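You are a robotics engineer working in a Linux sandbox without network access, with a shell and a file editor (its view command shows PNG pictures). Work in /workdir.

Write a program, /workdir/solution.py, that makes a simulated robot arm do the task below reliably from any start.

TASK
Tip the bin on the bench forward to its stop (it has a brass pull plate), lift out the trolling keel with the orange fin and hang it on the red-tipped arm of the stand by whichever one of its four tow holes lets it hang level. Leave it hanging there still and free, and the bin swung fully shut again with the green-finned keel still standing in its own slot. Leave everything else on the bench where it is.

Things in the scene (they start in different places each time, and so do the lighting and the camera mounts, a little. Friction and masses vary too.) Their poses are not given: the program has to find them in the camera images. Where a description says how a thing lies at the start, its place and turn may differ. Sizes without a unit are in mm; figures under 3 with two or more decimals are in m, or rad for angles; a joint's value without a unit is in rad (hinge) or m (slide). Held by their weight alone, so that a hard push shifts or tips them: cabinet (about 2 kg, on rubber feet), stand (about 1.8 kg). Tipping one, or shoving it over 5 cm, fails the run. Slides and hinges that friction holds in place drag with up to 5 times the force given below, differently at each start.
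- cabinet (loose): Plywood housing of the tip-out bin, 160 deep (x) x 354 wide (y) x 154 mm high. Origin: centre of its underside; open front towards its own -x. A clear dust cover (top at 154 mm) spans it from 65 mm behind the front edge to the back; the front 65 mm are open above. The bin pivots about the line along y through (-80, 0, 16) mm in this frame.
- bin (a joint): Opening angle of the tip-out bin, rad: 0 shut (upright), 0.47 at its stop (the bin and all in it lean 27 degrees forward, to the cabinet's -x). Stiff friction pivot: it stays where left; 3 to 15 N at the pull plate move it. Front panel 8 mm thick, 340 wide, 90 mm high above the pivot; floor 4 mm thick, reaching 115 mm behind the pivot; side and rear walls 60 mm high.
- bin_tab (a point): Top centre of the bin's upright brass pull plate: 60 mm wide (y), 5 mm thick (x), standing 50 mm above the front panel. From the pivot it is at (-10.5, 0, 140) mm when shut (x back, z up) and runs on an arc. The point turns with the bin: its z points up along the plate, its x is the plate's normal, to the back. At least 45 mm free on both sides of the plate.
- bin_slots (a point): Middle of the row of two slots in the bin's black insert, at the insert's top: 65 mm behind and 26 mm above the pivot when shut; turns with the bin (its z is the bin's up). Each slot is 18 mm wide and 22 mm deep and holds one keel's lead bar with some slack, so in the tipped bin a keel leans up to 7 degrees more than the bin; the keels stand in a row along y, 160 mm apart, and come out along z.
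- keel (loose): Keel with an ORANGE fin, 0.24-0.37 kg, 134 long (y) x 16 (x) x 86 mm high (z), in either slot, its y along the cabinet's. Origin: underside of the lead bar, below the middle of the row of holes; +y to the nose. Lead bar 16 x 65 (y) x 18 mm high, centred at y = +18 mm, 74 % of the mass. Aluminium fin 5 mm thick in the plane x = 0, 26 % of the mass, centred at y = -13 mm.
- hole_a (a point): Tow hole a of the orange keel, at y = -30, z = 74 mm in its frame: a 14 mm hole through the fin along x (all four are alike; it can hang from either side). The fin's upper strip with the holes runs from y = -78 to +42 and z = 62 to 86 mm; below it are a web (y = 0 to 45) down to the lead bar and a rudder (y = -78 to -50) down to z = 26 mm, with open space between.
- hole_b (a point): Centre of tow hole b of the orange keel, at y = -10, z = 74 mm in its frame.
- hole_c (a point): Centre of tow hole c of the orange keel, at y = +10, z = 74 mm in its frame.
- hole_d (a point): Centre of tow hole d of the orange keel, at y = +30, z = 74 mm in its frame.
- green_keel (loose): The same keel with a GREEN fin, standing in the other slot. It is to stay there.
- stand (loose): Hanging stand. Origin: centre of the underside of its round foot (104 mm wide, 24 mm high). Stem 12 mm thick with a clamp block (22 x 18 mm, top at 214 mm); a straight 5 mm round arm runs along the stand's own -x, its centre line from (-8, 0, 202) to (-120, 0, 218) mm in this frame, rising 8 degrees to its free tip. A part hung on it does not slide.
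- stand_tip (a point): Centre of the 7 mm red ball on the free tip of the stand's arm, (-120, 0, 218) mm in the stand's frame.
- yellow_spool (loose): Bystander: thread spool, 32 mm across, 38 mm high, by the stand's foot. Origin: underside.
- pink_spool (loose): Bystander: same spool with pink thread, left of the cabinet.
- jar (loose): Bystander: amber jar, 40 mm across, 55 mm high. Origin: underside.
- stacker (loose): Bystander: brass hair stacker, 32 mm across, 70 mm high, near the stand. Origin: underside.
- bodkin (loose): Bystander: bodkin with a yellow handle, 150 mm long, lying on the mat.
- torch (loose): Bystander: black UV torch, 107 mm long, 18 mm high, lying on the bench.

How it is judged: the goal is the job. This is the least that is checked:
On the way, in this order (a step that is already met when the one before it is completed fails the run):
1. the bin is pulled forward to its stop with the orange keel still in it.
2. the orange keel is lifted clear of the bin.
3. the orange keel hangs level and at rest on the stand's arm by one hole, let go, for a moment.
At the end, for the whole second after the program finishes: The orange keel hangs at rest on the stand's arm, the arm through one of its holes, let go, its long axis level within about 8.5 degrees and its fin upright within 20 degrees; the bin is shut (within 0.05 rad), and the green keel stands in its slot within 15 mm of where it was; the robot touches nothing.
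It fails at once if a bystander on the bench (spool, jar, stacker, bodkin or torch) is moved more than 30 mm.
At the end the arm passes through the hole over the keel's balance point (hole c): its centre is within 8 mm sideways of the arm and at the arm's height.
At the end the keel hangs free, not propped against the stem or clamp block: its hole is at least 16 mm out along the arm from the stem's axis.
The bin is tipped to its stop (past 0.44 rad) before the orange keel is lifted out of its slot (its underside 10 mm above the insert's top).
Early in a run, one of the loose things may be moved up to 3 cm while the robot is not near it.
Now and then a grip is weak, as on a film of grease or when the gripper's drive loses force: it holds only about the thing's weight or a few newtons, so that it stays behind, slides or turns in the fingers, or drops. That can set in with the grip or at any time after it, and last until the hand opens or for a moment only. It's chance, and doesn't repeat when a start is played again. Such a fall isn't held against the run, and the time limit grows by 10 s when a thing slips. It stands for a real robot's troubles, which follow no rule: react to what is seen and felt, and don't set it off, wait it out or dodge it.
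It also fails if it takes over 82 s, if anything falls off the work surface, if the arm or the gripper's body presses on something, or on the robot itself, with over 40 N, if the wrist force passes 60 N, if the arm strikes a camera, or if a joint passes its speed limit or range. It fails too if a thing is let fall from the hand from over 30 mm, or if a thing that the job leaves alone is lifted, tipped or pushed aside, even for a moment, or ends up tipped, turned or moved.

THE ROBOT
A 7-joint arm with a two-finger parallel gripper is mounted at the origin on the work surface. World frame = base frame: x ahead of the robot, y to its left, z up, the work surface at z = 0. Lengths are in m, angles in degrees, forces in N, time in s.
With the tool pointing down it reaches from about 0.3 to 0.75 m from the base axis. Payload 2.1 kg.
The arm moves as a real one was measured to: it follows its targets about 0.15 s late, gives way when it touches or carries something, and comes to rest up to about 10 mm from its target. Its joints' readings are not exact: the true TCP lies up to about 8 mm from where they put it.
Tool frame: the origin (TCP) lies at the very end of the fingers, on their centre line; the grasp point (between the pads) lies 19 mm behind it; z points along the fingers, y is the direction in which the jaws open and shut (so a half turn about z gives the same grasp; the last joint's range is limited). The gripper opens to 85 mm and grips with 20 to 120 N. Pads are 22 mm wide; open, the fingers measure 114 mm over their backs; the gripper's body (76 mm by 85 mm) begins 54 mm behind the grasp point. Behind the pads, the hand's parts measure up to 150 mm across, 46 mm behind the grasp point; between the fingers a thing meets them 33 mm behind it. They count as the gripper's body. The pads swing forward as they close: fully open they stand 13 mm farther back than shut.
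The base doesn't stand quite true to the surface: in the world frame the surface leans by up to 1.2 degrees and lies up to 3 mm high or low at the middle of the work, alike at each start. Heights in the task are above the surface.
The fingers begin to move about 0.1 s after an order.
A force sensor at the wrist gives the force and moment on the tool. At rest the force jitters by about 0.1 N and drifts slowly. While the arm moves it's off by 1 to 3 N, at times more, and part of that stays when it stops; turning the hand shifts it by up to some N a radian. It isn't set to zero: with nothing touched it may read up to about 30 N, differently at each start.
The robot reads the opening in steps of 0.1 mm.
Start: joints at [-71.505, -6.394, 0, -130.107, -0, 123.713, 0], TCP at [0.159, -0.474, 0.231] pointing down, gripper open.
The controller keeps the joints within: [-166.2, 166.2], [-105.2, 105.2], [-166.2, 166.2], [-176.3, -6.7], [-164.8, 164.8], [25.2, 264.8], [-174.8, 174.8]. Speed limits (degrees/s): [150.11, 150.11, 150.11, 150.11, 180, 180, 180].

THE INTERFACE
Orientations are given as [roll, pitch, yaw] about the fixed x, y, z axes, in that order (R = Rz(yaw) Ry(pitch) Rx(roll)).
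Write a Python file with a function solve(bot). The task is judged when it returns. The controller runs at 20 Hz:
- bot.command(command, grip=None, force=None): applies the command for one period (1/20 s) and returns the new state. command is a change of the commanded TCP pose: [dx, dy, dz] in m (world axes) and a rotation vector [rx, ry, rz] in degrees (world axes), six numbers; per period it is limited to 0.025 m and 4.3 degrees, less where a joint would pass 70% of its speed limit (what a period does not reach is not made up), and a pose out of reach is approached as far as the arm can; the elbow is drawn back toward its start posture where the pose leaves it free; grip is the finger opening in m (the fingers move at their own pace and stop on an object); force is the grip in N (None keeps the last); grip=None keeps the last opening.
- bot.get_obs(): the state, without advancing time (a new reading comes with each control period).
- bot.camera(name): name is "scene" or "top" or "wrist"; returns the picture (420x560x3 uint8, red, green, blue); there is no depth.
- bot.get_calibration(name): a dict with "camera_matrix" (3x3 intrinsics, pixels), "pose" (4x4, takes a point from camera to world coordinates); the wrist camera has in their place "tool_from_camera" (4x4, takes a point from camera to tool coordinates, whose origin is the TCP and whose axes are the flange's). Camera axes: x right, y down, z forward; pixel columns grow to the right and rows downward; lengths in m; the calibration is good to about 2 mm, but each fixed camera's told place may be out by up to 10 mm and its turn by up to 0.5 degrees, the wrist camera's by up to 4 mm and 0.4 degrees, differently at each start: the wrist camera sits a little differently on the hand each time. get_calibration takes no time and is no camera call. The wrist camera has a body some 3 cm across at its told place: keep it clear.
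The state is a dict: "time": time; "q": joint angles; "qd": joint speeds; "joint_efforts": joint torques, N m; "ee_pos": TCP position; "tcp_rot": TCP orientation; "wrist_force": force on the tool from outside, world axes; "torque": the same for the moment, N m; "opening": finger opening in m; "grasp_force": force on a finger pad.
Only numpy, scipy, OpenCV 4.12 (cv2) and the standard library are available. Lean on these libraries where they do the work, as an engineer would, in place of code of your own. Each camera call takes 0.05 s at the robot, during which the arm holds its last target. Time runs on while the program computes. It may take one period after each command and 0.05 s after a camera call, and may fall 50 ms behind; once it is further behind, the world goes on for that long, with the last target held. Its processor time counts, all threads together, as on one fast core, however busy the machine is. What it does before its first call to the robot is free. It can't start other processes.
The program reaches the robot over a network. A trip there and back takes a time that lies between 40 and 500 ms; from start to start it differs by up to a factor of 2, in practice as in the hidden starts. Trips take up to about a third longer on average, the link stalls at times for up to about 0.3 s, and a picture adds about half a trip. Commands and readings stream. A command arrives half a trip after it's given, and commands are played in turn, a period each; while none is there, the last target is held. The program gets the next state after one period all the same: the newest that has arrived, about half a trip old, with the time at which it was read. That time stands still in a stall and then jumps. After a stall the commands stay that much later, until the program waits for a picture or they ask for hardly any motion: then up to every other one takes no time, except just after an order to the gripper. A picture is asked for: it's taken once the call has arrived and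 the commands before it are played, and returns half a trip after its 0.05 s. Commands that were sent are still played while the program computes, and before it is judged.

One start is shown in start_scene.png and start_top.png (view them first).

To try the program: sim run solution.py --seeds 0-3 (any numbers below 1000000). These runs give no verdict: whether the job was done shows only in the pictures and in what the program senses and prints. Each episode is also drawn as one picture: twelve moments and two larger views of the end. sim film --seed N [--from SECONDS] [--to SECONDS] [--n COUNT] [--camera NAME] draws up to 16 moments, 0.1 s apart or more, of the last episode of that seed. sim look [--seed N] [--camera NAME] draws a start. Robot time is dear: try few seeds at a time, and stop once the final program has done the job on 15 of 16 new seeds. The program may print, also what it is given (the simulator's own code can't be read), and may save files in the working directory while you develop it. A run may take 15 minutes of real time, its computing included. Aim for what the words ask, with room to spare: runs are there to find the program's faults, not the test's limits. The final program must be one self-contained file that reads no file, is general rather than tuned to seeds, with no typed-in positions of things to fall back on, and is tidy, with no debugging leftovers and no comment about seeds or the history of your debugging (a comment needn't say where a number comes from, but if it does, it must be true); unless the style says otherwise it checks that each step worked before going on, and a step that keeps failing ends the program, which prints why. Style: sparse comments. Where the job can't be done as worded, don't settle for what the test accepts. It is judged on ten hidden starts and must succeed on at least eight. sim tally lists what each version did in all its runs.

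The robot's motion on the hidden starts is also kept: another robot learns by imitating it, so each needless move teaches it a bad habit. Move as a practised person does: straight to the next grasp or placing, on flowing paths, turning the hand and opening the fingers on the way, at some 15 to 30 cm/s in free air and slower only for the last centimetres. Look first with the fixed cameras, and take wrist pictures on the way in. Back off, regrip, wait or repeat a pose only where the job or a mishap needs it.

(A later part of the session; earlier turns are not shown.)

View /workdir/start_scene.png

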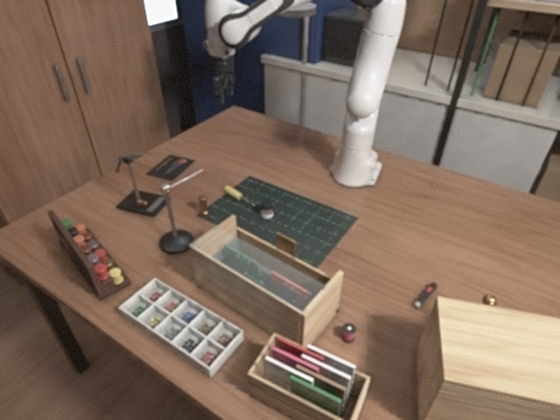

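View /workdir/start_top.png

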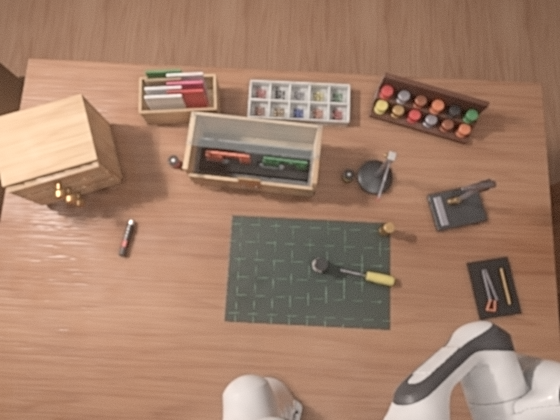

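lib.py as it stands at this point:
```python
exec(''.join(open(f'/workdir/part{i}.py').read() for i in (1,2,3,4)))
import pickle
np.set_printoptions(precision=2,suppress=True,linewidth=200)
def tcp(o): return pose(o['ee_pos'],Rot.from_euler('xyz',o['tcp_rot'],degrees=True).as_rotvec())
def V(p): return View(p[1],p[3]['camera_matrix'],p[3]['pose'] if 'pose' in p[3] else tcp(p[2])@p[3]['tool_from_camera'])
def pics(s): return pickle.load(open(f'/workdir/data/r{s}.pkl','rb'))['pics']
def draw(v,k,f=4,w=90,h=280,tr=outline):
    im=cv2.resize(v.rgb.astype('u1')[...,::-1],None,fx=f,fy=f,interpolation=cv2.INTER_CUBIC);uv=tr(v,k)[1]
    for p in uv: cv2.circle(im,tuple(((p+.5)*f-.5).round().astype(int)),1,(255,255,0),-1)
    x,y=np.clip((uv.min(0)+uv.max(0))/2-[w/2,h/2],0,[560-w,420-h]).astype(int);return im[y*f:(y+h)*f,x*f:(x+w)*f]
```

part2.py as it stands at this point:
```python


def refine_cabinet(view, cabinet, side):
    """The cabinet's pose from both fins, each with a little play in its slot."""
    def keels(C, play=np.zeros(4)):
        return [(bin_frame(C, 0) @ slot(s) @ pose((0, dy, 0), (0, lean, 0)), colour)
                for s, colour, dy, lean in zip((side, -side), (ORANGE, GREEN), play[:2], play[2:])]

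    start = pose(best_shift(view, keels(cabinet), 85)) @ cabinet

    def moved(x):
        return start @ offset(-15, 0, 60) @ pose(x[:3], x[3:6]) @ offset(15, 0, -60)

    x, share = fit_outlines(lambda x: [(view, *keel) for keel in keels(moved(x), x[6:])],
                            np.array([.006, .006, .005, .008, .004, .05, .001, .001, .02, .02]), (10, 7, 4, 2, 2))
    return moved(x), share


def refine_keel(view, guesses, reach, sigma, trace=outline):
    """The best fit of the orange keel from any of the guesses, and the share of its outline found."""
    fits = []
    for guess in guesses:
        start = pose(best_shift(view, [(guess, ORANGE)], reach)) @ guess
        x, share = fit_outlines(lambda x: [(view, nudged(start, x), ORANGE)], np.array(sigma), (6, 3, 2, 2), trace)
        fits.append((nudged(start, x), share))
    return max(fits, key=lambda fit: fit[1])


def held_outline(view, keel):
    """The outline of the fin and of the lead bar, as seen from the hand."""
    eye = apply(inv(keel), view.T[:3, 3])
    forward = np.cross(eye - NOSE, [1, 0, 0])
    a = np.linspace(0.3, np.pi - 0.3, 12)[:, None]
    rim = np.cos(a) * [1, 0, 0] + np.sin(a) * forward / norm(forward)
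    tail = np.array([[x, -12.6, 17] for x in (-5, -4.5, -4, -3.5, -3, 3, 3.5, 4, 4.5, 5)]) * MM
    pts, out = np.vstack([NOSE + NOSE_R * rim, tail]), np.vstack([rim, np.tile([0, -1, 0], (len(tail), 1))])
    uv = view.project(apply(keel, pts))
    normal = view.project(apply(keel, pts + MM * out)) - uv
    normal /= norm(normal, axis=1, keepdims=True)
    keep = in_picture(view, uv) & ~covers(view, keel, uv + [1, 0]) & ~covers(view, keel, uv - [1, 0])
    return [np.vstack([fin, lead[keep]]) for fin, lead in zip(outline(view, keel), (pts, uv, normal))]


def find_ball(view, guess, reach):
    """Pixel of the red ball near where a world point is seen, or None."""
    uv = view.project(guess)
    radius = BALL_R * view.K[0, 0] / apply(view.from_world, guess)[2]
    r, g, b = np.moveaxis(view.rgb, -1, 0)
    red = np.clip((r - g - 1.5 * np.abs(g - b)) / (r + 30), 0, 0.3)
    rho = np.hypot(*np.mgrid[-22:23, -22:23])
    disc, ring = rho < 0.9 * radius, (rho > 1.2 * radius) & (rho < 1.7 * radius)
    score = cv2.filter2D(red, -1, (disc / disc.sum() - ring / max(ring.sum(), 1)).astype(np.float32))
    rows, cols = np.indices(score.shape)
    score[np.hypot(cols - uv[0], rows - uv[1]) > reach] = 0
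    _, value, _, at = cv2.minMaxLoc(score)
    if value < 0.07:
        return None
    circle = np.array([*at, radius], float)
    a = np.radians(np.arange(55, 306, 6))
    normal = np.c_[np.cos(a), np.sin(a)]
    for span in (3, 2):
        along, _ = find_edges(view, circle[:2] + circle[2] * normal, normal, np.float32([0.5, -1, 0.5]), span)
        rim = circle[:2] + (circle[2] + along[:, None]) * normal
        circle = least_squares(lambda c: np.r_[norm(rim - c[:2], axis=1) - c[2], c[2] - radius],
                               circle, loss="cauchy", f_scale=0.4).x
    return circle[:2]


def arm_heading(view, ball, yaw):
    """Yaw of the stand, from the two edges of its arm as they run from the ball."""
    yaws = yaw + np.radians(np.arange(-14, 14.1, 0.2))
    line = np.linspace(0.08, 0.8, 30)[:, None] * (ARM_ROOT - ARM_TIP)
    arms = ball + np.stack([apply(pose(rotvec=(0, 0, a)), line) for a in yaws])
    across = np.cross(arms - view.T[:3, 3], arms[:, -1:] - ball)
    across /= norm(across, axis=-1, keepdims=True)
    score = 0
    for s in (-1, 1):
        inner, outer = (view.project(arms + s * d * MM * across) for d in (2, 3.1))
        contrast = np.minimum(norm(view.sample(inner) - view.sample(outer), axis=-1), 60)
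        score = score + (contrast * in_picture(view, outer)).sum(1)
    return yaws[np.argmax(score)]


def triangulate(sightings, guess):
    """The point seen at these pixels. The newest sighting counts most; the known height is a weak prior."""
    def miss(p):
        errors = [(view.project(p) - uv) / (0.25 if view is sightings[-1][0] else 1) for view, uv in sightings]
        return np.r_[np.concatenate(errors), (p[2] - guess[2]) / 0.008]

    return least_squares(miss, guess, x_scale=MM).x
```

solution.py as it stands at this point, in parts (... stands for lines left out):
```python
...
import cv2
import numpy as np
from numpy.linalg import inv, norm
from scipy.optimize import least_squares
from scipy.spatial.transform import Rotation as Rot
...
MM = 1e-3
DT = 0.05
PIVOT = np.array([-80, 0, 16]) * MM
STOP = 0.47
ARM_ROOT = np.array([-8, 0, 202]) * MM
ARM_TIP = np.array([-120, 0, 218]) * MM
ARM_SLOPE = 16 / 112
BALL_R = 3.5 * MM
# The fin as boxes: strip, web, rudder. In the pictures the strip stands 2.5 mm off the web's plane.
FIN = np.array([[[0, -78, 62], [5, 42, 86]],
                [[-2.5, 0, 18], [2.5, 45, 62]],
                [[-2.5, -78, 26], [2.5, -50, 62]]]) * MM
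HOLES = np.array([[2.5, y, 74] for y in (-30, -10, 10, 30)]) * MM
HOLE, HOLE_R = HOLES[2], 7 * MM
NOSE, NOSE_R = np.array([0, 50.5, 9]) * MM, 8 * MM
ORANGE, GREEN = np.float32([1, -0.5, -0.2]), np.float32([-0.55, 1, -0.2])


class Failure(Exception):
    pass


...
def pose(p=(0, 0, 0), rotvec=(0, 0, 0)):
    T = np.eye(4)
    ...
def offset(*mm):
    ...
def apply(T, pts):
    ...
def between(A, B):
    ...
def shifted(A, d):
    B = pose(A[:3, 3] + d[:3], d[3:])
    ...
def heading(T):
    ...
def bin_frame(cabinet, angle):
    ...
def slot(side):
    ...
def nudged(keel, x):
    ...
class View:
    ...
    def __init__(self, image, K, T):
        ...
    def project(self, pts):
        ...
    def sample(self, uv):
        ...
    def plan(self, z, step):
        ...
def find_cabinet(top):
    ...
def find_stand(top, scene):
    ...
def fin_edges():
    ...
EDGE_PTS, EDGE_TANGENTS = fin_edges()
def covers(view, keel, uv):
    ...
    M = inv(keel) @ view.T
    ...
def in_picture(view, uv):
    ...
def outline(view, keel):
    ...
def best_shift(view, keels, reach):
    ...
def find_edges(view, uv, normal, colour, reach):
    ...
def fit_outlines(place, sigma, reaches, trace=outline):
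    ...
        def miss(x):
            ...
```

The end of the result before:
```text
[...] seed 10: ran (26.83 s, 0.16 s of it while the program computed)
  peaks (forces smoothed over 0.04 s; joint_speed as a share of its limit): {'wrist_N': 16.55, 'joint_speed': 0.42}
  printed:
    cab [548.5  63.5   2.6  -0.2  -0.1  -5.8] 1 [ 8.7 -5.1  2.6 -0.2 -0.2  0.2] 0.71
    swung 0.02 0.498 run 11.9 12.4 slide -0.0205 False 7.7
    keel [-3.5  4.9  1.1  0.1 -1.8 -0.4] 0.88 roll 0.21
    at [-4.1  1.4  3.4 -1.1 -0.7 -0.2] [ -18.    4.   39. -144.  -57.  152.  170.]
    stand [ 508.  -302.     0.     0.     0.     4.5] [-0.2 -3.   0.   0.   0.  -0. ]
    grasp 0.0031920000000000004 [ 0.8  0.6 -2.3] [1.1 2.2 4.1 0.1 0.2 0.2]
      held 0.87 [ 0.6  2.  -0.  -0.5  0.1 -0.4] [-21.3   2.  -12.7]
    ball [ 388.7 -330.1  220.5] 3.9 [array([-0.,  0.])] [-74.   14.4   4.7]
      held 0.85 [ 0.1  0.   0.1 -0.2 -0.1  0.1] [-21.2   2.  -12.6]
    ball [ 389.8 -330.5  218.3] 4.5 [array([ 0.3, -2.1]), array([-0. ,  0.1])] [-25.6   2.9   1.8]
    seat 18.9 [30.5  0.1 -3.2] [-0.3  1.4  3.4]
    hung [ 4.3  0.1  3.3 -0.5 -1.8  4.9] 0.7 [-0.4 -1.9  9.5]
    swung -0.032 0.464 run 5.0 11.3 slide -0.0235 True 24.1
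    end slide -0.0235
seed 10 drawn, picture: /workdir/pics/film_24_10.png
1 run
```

```bash
cd /workdir; cat > t10.py <<'E'
from lib import *
import sys
ims=[]
for s in sys.argv[1:]:
    P=[p for p in pics(s) if p[0]=='wrist'];p=P[3]
    ims.append(cv2.resize(p[1][55:285,240:300,::-1],None,fx=6,fy=6,interpolation=cv2.INTER_CUBIC))
cv2.imwrite('t.png',np.hstack(ims))
E
python3 t10.py 0 1 2 3 10; cat > txt.py <<'E'
import pickle,sys
print('\n'.join(pickle.load(open(f'data/r{sys.argv[1]}.pkl','rb'))['txt']))
E
python3 txt.py 10 | head -42; python3 txt.py 0 | head -36
```

View /workdir/t.png

```text
    -0.105 -0.099 0.3 3 [ 0.3 -0.1 -0.2] [-0.2  0.3  3.7]
    -0.06 -0.099 0.0 2 [0.  0.2 0.3] [-0.7  0.1  3.3]
    0.015 -0.085 0.5 34 [0.6 0.4 0.5] [-1.   0.2  2.5]
    0.09 -0.023 0.7 75 [ 0.7 -0.4  0.5] [0.  0.2 2.7]
    0.165 0.029 6.9 18 [ 6.9  0.3 -0.8] [-0.   0.   3.4]
    0.24 0.043 10.9 9 [10.8 -0.6  2.3] [-0.6 -0.4  3.9]
    0.315 0.059 12.5 16 [12.2 -0.7  6.9] [-1.  -0.7  4.4]
    0.39 0.09 12.5 33 [11.6 -0.9 10.4] [-1.1 -0.9  4.7]
      slide -0.0075
    0.411 0.119 11.3 40 [ 9.8 -0.7 13.4] [-1.1 -1.2  6.1]
    0.486 0.157 11.7 48 [ 9.9 -0.4 12. ] [-1.2 -1.3  6.1]
    0.561 0.22 11.3 68 [ 8.9 -1.6 11.9] [-1.3 -0.9  6. ]
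    0.628 0.292 13.1 55 [10.9 -1.4  9.4] [-1.3 -0.5  6.1]
    0.67 0.37 12.8 63 [10.7 -0.3  7.7] [-1.3 -0.9  6.1]
      slide -0.007
    0.7 0.486 12.2 22 [11.2  0.2  4.9] [-1.2 -1.1  4.5]
    0.709 0.492 12.2 7 [10.9  0.4  5.3] [-1.1 -0.9  3.9]
    0.718 0.496 11.7 21 [11.   1.1  4.4] [-1.  -0.8  3.4]
    0.727 0.502 12.3 16 [11.2  0.5  5.3] [-1.1 -0.7  3. ]
    0.736 0.508 12.4 12 [11.4  0.6  5. ] [-1.1 -0.6  2.6]
    0.745 0.512 12.8 12 [11.7  0.6  5.3] [-1.1 -0.5  2.3]
    0.754 0.518 12.5 13 [11.3  0.5  5.3] [-1.1 -0.4  2.1]
      slide -0.013000000000000001
    0.72 0.495 12.2 12 [ 7.8 -0.9 11.2] [-1.2 -1.4  5.3]
    0.729 0.497 12.4 2 [ 8.  -0.7 11.3] [-1.2 -1.4  5.3]
    0.738 0.498 13.0 5 [10.7 -0.5  7.5] [-1.3 -1.3  5.2]
    0.747 0.504 13.0 23 [11.9  0.4  5.4] [-1.2 -1.2  4.7]
    0.756 0.512 12.9 21 [12.1  0.3  4.8] [-1.3 -1.1  4.1]
    0.765 0.522 12.8 21 [11.4  0.1  5.9] [-1.3 -0.9  3.6]
      slide -0.0175
    0.742 0.52 12.4 17 [ 9.4 -0.2  8.6] [-1.3 -1.5  5.3]
      slide -0.0205
    [-25.6   2.9   1.8] [0. 0. 0.]
    [-26.2   2.1   2. ] [-0.  -0.7 -0.3]
    [-25.6   1.6   2.5] [-0.1 -0.4 -0.3]
    [-23.6   1.8   2.6] [-0.5 -0.4 -0.1]
    [-19.4   2.1   1.9] [ 0.2 -0.7  0.3]
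    [-14.8   1.8   0.7] [ 0.4 -0.2 -0.6]
    [-12.3   0.8   0. ] [-0.3 -0.7 -0.4]
    [-9.6  0.1  0.1] [ 0.  -0.4 -0.5]
    [-5.3 -0.   0.4] [ 0.1 -0.6 -0.1]
    [0.2 0.  0.4] [-0.2 -0.8 -0.4]
    -0.105 -0.095 -0.2 0 [-0.2  0.1  0.2] [1.  0.3 3.7]
    -0.06 -0.095 -0.0 2 [0.  0.1 0.5] [0.5 0.4 4.1]
    0.015 -0.085 0.4 38 [0.4 0.5 0.5] [0.5 0.3 2.1]
    0.09 -0.021 0.5 75 [0.5 0.4 1.5] [0.7 0.2 1.9]
    0.165 0.051 9.4 3 [ 9.7  0.9 -4.6] [0.6 0.2 3.5]
    0.24 0.056 11.8 2 [11.7  0.1  0.7] [ 0.1 -0.1  4.1]
    0.315 0.066 12.0 19 [11.5 -0.6  8. ] [-0.1 -0.6  4.8]
    0.39 0.102 11.7 44 [10.6 -1.4 11. ] [-0.  -0.8  5. ]
      slide -0.001
    0.458 0.195 10.7 49 [ 8.6 -1.2 11.7] [ 0.2 -0.9  4.9]
    0.533 0.231 11.5 29 [ 8.9 -0.9 12.3] [ 0.3 -0.4  4.7]
    0.598 0.291 13.1 60 [10.7 -1.2 10. ] [ 0.4 -0.3  4.3]
    0.641 0.362 13.1 58 [ 9.9 -1.5 10.7] [ 0.5 -0.5  4. ]
    0.668 0.43 12.4 53 [10.2 -1.2  7.6] [ 0.5 -0.7  3.4]
    0.677 0.451 12.4 47 [10.5 -0.8  6.7] [ 0.5 -0.7  3.2]
    0.686 0.469 12.2 42 [10.8 -0.6  5.8] [ 0.5 -0.7  3.1]
      slide -0.001
    0.695 0.512 11.8 18 [11.3 -0.7  3.9] [ 0.5 -0.7  2.7]
    0.704 0.517 12.1 9 [11.9 -0.8  3.7] [ 0.5 -0.7  2.6]
    0.713 0.52 12.2 5 [11.7 -0.7  4.1] [ 0.5 -0.7  2.6]
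    0.722 0.521 12.2 7 [11.5 -0.7  4.4] [ 0.5 -0.7  2.6]
    0.731 0.525 12.5 13 [11.6 -0.9  5. ] [ 0.5 -0.7  2.6]
    0.74 0.532 12.5 18 [11.5 -0.8  5.1] [ 0.5 -0.7  2.6]
    0.749 0.538 12.6 16 [11.1 -1.1  5.9] [ 0.5 -0.7  2.6]
    0.758 0.546 12.5 19 [10.5 -1.6  6.9] [ 0.5 -0.7  2.5]
    0.767 0.554 12.5 23 [ 9.5 -1.7  8.4] [ 0.4 -0.7  2.5]
      slide -0.003
    [-24.7   1.3   2. ] [0. 0. 0.]
    [-24.8   0.7   2.2] [ 0.1  0.2 -0.1]
    [-24.7   0.9   2.3] [ 0.1  0.2 -0.2]
    [-23.7   1.3   2.7] [ 0.1  0.3 -0.1]
    [-20.1   1.6   2.8] [0.3 0.1 0.2]
    [-16.1   1.6   1.5] [0.4 0.3 0.4]
    [-14.    1.1   0.1] [ 0.3  0.1 -0.2]
    [-11.7   0.4  -0. ] [-0.  -0.1 -0.4]
    [-7.8  0.1  0.3] [ 0.2  0.2 -0.4]
```

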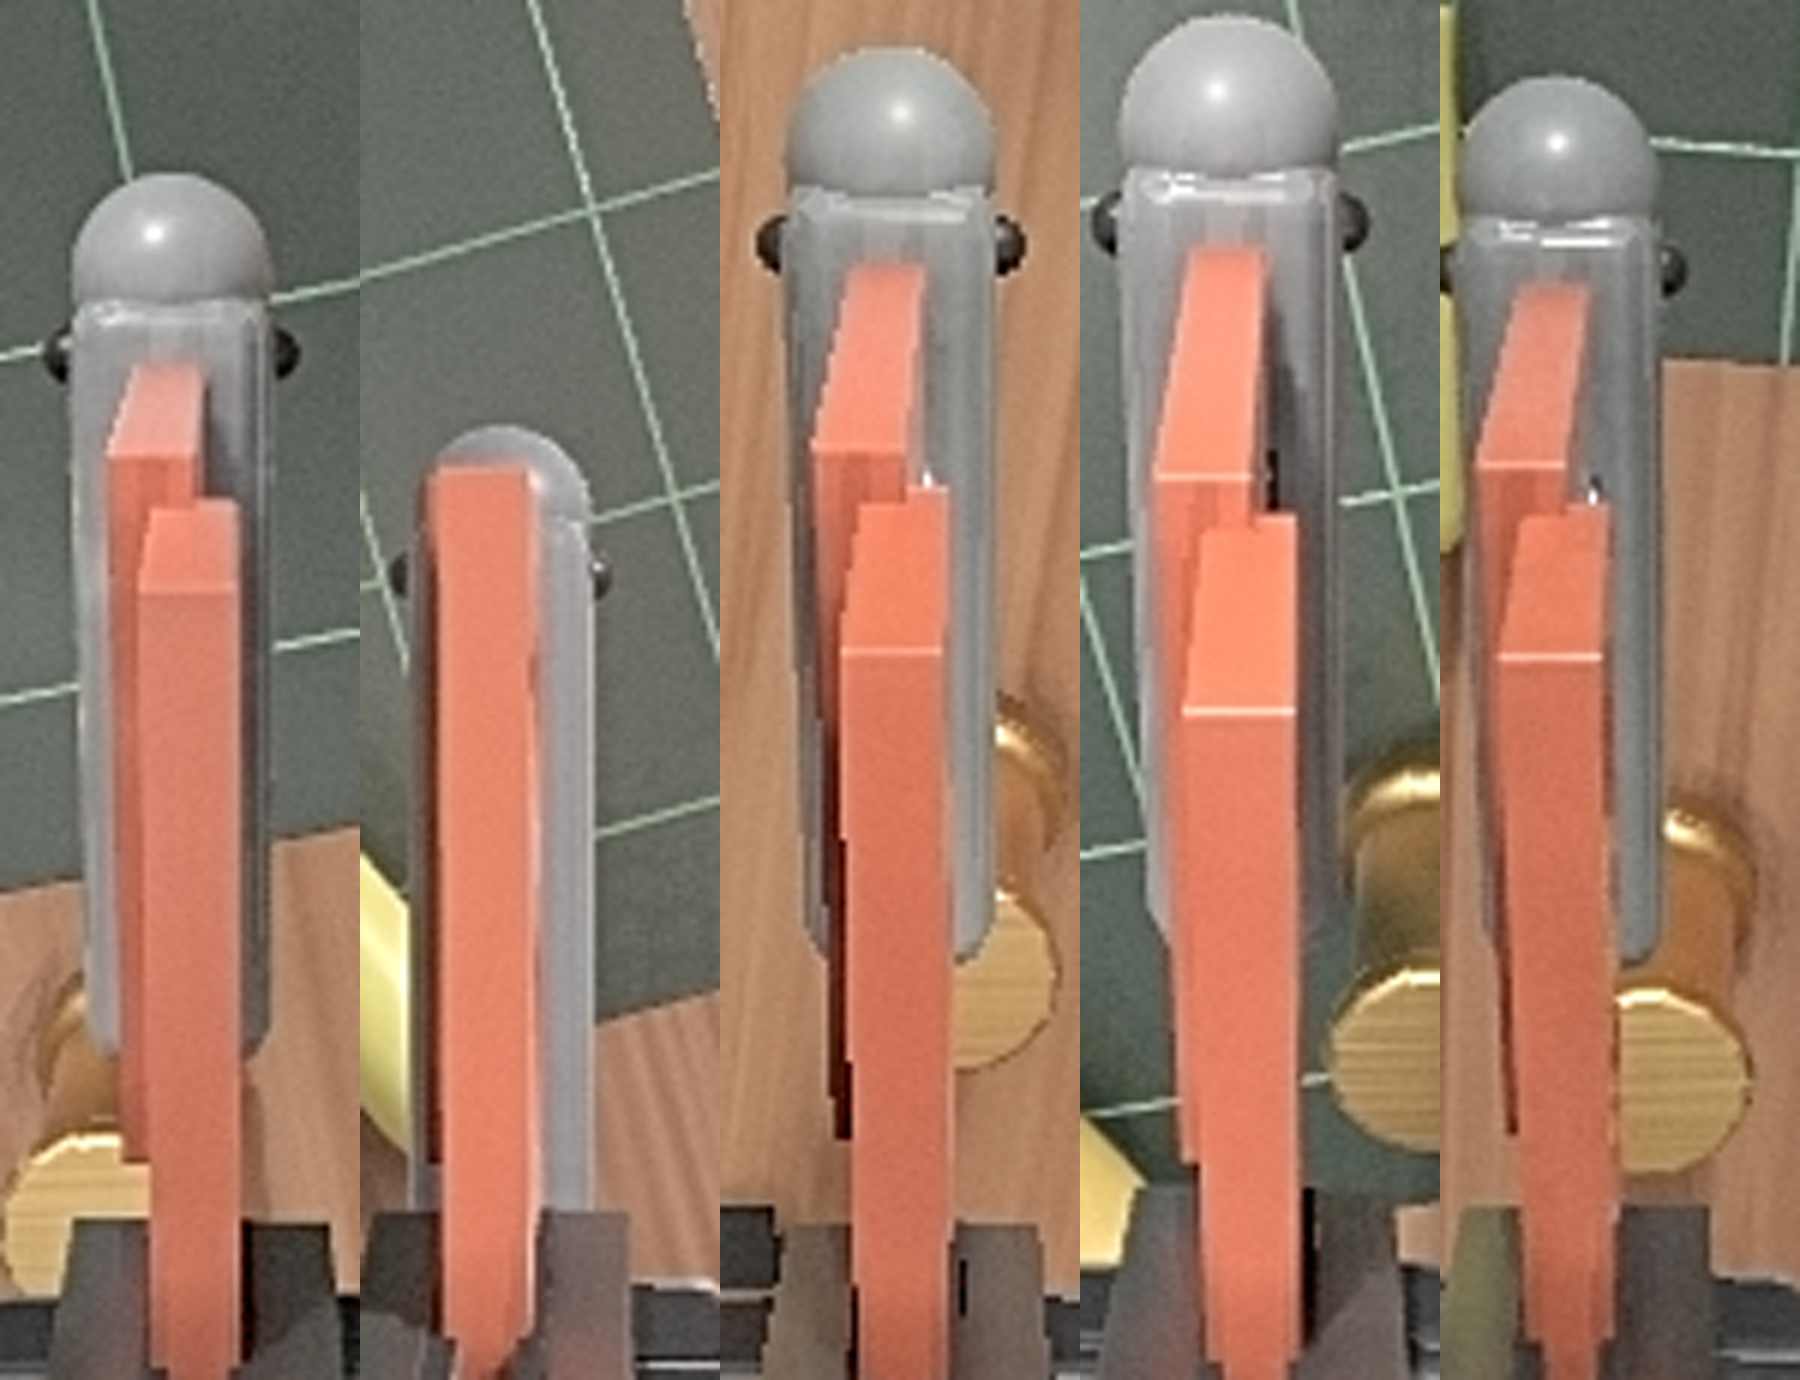

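```bash
cd /workdir; cat > t11.py <<'E'
from lib import *
def tr(view,keel):
    a=held_outline(view,keel)
    pts=np.array([[s*8,y,15] for s in(1,-1) for y in np.arange(-6,38,3)])*MM;uv=view.project(apply(keel,pts));n=view.project(apply(keel,pts*[1.1,1,1]))-uv;n/=norm(n,axis=1,keepdims=True)
    k=in_picture(view,uv)&~covers(view,keel,uv-2*n)
    return [np.vstack([x,y[k]]) for x,y in zip(a,(pts,uv,n))]
ims=[]
for s,roll,z in((0,.05,-13.7),(1,-.26,-8.2),(3,.26,-20),(10,.21,-12.2),(2,.42,-17.5)):
  for j in(2,3):
    p=[p for p in pics(s) if p[0]=='wrist'][j];v=View(p[1],p[3]['camera_matrix'],p[3]['tool_from_camera']);v.last_row=250
    g=inv(GRIP@pose(rotvec=(-roll,0,0))@offset(0,0,-13)@HAND);g=pose((0,0,z*MM-apply(g,HOLE)[2]))@g
    k,sh=refine_keel(v,[g],18,[.003,.003,.0001,.04,.012,.012],tr)
    k=pose((apply(k,HOLE)-v.T[:3,3])*(z*MM-apply(k,HOLE)[2])/(apply(k,HOLE)-v.T[:3,3])[2])@k
    x,sh=fit_outlines(lambda x:[(v,nudged(k,x),ORANGE)],np.array([.003,.003,.0001,.04,.012,.012]),(2,2),tr);k=nudged(k,x)
    pts,uv,n=tr(v,k);o,f=find_edges(v,uv,n,ORANGE,2);P=pts/MM
    G=dict(strip=(P[:,2]>61.9)&(abs(n[:,0])>.8),web=(P[:,2]<61.9)&(P[:,2]>17.9)&(abs(n[:,0])>.8),side=abs(P[:,2]-15)<.01,sph=P[:,1]>50,tail=(P[:,1]<-12)&(P[:,2]<17.5),fn=(n[:,1]<-.8)&(P[:,1]<46),fr=(n[:,1]>.8)&(P[:,2]>17.5))
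    print(s,j,six(k@pose(HOLE))[:3],(between(g,k)[3:]*57).round(1),round(sh,2),{a:(int((m&(f>12)).sum()),round(float(np.median(o[m&(f>12)])),2)) for a,m in G.items() if (m&(f>12)).any()})
  ims.append(draw(v,k,6,60,220,tr))
cv2.imwrite('t.png',np.hstack(ims))
E
python3 t11.py
```

View /workdir/t.png

```text
0 2 [-22.   -1.9 -13.7] [-0.7 -1.3 -0.2] 0.86 {'strip': (47, 0.42), 'web': (22, 0.3), 'side': (30, -0.3), 'sph': (12, 0.24), 'fn': (6, -0.59)}
0 3 [-22.   -1.8 -13.7] [-0.7 -1.3 -0.1] 0.86 {'strip': (47, 0.4), 'web': (22, 0.24), 'side': (30, 0.0), 'sph': (12, 0.11), 'fn': (6, -0.61)}
1 2 [-23.2   2.1  -8.2] [ 0.2  2.4 -0.3] 0.59 {'strip': (44, -0.82), 'side': (28, -0.73), 'sph': (5, 0.01), 'fn': (4, -0.02)}
1 3 [-23.2   2.3  -8.2] [0.5 2.1 0.1] 0.68 {'strip': (44, -0.55), 'side': (28, -0.07), 'sph': (5, 0.9), 'fn': (4, 0.01)}
3 2 [-21.2  -0.5 -20. ] [-0.6 -0.2  0.1] 0.84 {'strip': (44, 0.27), 'web': (25, -0.06), 'side': (30, -0.54), 'sph': (12, 0.1), 'fn': (5, -0.39)}
3 3 [-21.2  -0.5 -20. ] [-0.3 -0.3 -0.1] 0.84 {'strip': (38, 0.22), 'web': (25, -0.07), 'side': (29, -0.17), 'sph': (12, 0.07), 'fn': (5, -0.5)}
10 2 [-21.7   2.  -12.3] [-0.5  0.8 -0.4] 0.88 {'strip': (37, -0.06), 'web': (23, 0.08), 'side': (30, -0.01), 'sph': (12, 0.1), 'tail': (2, 0.17), 'fn': (4, -0.41)}
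10 3 [-21.1   2.1 -12.2] [-0.5  0.3 -0.5] 0.87 {'strip': (38, -0.25), 'web': (24, -0.01), 'side': (30, 0.04), 'sph': (12, 0.02), 'tail': (2, 0.37), 'fn': (4, -0.0)}
2 2 [-14.2  -1.6 -17.6] [ 0.   2.5 -0.5] 0.42 {'strip': (33, -0.07), 'web': (26, 0.5), 'side': (30, -0.5), 'sph': (11, -2.17), 'tail': (1, 2.5), 'fn': (5, 1.08)}
2 3 [-15.   -1.3 -18.2] [ 0.6  2.7 -0.3] 0.48 {'strip': (34, 0.11), 'web': (29, 0.46), 'side': (30, -0.1), 'sph': (6, -2.21), 'fn': (4, 0.18)}
```

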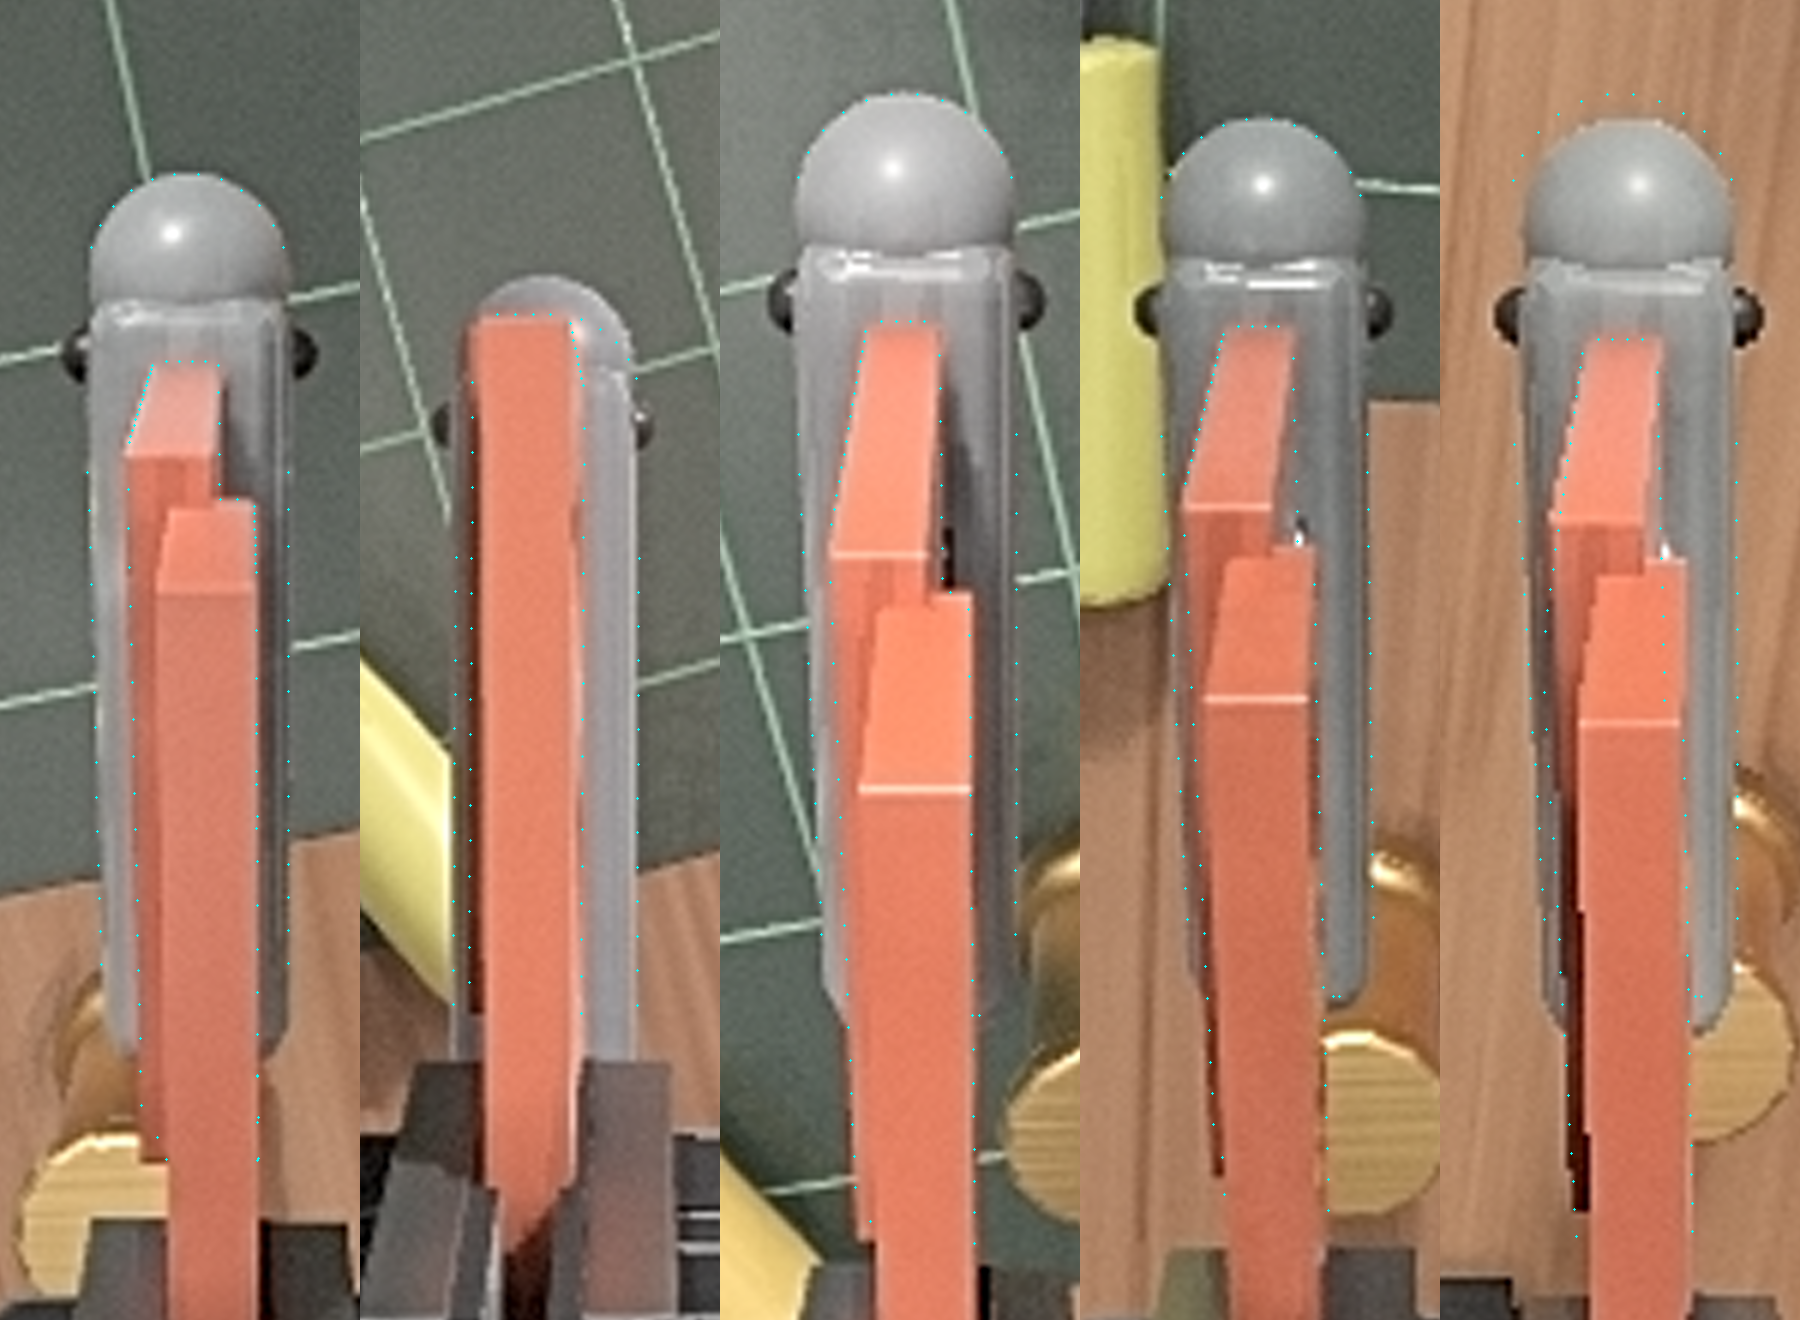

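```bash
cd /workdir; python3 - <<'E'
s=open('part2.py').read()
a=s.index("def held_outline");b=s.index("def find_ball")
s=s[:a]+'''def held_outline(view, keel):
    """The keel as seen from the hand: mainly its ends, as widths say little about its distance."""
    pts, uv, normal = outline(view, keel)
    few = (np.abs(normal[:, 1]) > 0.5) | (np.arange(len(pts)) % 5 == 0)
    forward = np.cross(apply(inv(keel), view.T[:3, 3]) - NOSE, [1, 0, 0])
    a = np.linspace(0.5, np.pi - 0.5, 10)[:, None]
    rim = np.cos(a) * [1, 0, 0] + np.sin(a) * forward / norm(forward)
    corner = np.array([[s * np.sin(a), -np.cos(a), 0] for s in (-1, 1) for a in (0, 0.2, 0.4, 0.6, 0.8)])
    tail = np.where(np.arange(10)[:, None] < 5, TAIL * [-1, 1, 1], TAIL) + TAIL_R * corner
    lead = np.vstack([NOSE + NOSE_R * rim, tail])
    lead_uv = view.project(apply(keel, lead))
    out = view.project(apply(keel, lead + MM * np.vstack([rim, corner]))) - lead_uv
    clear = in_picture(view, lead_uv) & ~covers(view, keel, lead_uv + [1, 0]) & ~covers(view, keel, lead_uv - [1, 0])
    out /= norm(out, axis=1, keepdims=True)
    return [np.vstack([f[few], l[clear]]) for f, l in zip((pts, uv, normal), (lead, lead_uv, out))]


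'''+s[b:]
open('part2.py','w').write(s)
s=open('part1.py').read()
s=s.replace("ORANGE, GREEN =","TAIL, TAIL_R = np.array([5, -10.4, 17]) * MM, 3 * MM\nORANGE, GREEN =")
open('part1.py','w').write(s)
E
cat > t11.py <<'E'
from lib import *
ims=[]
for s,roll,z in((0,.05,-13.7),(1,-.26,-8.2),(3,.26,-20),(10,.21,-12.2),(2,.31,-16)):
  for j in(2,3):
    p=[p for p in pics(s) if p[0]=='wrist'][j];v=View(p[1],p[3]['camera_matrix'],p[3]['tool_from_camera']);v.last_row=250
    g=inv(GRIP@pose(rotvec=(-roll,0,0))@offset(0,0,-13)@HAND);g=pose((0,0,z*MM-apply(g,HOLE)[2]))@g
    for sz in(.0012,.004):
        k,sh=refine_keel(v,[g@GRIP@pose(rotvec=(-t,0,0))@inv(GRIP) for t in([0,.1] if s==2 else [0])],18,[.003,.003,sz,.03,.012,.012],held_outline)
        pts,uv,n=held_outline(v,k);o,f=find_edges(v,uv,n,ORANGE,2);m=(pts[:,1]<-.01)&(pts[:,2]<.0175)
        print(s,j,(between(g@pose(HOLE),k@pose(HOLE))*np.repeat([1e3,57],3)).round(1),round(sh,2),o[m].round(1),f[m].round())
  ims.append(draw(v,k,6,60,220,held_outline))
cv2.imwrite('t.png',np.hstack(ims))
E
python3 t11.py
```

View /workdir/t.png

```text
0 2 [ 0.9 -1.7 -1.2 -0.6 -1.1  0.1] 0.93 [ 0.3  0.2 -0.8 -1.   0.5  0.2 -0.2] [33. 23. 15. 10. 71. 68. 73.]
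0 2 [ 0.8 -1.8 -1.9 -0.5 -1.1 -0. ] 0.9 [ 0.2  0.1 -0.7 -1.2  0.1 -0.2 -0.6] [38. 27. 20. 13. 71. 68. 72.]
0 3 [ 0.9 -1.8 -0.6 -0.5 -1.2 -0.1] 0.75 [-0.6 -2.  -2.1 -0.1  0.7  0.2 -0.2] [38. 22. 22. 19. 55. 65. 57.]
0 3 [ 0.8 -1.9 -1.9 -0.6 -1.1 -0. ] 0.8 [-1.3 -2.   0.  -0.5  0.1  0.  -0.6] [33. 19. 12. 17. 52. 61. 63.]
1 2 [-1.2  2.2  0.5  0.1  2.  -0.3] 0.66 [] []
1 2 [-1.1  2.2  1.6  0.1  2.  -0.3] 0.66 [] []
1 3 [-1.2  2.3  0.4  0.1  2.  -0.2] 0.72 [] []
1 3 [-1.1  2.3  1.5  0.1  2.  -0.2] 0.66 [] []
3 2 [ 1.2 -0.6 -0.3 -0.1 -0.2 -0.2] 0.82 [-0.2 -0.7  1.9  2.3 -0.  -0.4 -1.1] [47. 61. 23. 17. 14. 10. 10.]
3 2 [ 1.2 -0.6 -0.3 -0.1 -0.2 -0.2] 0.8 [-0.2 -0.8  1.8  2.3 -0.  -0.5 -1.1] [47. 59. 21. 17. 15. 10. 10.]
3 3 [ 1.2 -0.5 -0.7 -0.1 -0.1 -0.2] 0.79 [-0.2 -1.2  1.1  0.5  0.8 -2.5 -0.8] [59. 66. 13. 15.  8.  9.  8.]
3 3 [ 1.2 -0.6 -1.1 -0.  -0.1 -0.3] 0.78 [-0.2 -0.9  0.5  0.2  0.6 -1.5 -1.1] [59. 61. 11. 13.  8.  6.  9.]
10 2 [ 1.4  2.  -0.5 -0.4  0.5 -0.4] 0.98 [-0.7  0.7  0.4  0.3 -0.4 -0.5] [78. 56. 55. 46. 43. 44.]
10 2 [ 1.4  2.2 -1.  -0.4  0.5 -0.3] 0.93 [-1.1  0.5  0.3  0.2 -0.3 -0.5] [80. 64. 58. 49. 48. 47.]
10 3 [ 1.9  2.4 -0.2 -0.2  0.  -0.3] 0.83 [-1.  -1.1  0.6 -0.1 -0.1] [59. 44. 31. 29. 26.]
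10 3 [ 1.6  2.2 -1.2 -0.4  0.4 -0.1] 0.91 [-1.3  0.2  0.3  0.3 -0.1 -0.7] [58. 40. 38. 32. 34. 30.]
2 2 [ 0.2 -1.1  1.6 -0.1  5.1  0.1] 0.84 [ 1.2  0.3  0.3  0.5 -0.4 -0.3 -0.2] [55. 53. 44. 59. 25. 25. 21.]
2 2 [ 0.1 -1.   1.1 -0.   5.2  0.2] 0.84 [ 0.8  0.1  0.2  0.2 -0.5 -0.7 -0.4] [50. 56. 46. 55. 27. 28. 26.]
2 3 [ 0.1 -1.4  0.9  0.2  5.2 -0.2] 0.86 [ 1.2  0.5  0.1  1.8  1.2  0.6 -0.2] [50. 45. 57. 43. 41. 39. 28.]
2 3 [ 0.1 -1.4  0.4  0.2  5.2 -0.1] 0.85 [ 0.9  0.2 -0.4  1.4  1.1  0.2 -0.1] [49. 45. 55. 47. 45. 39. 33.]
```

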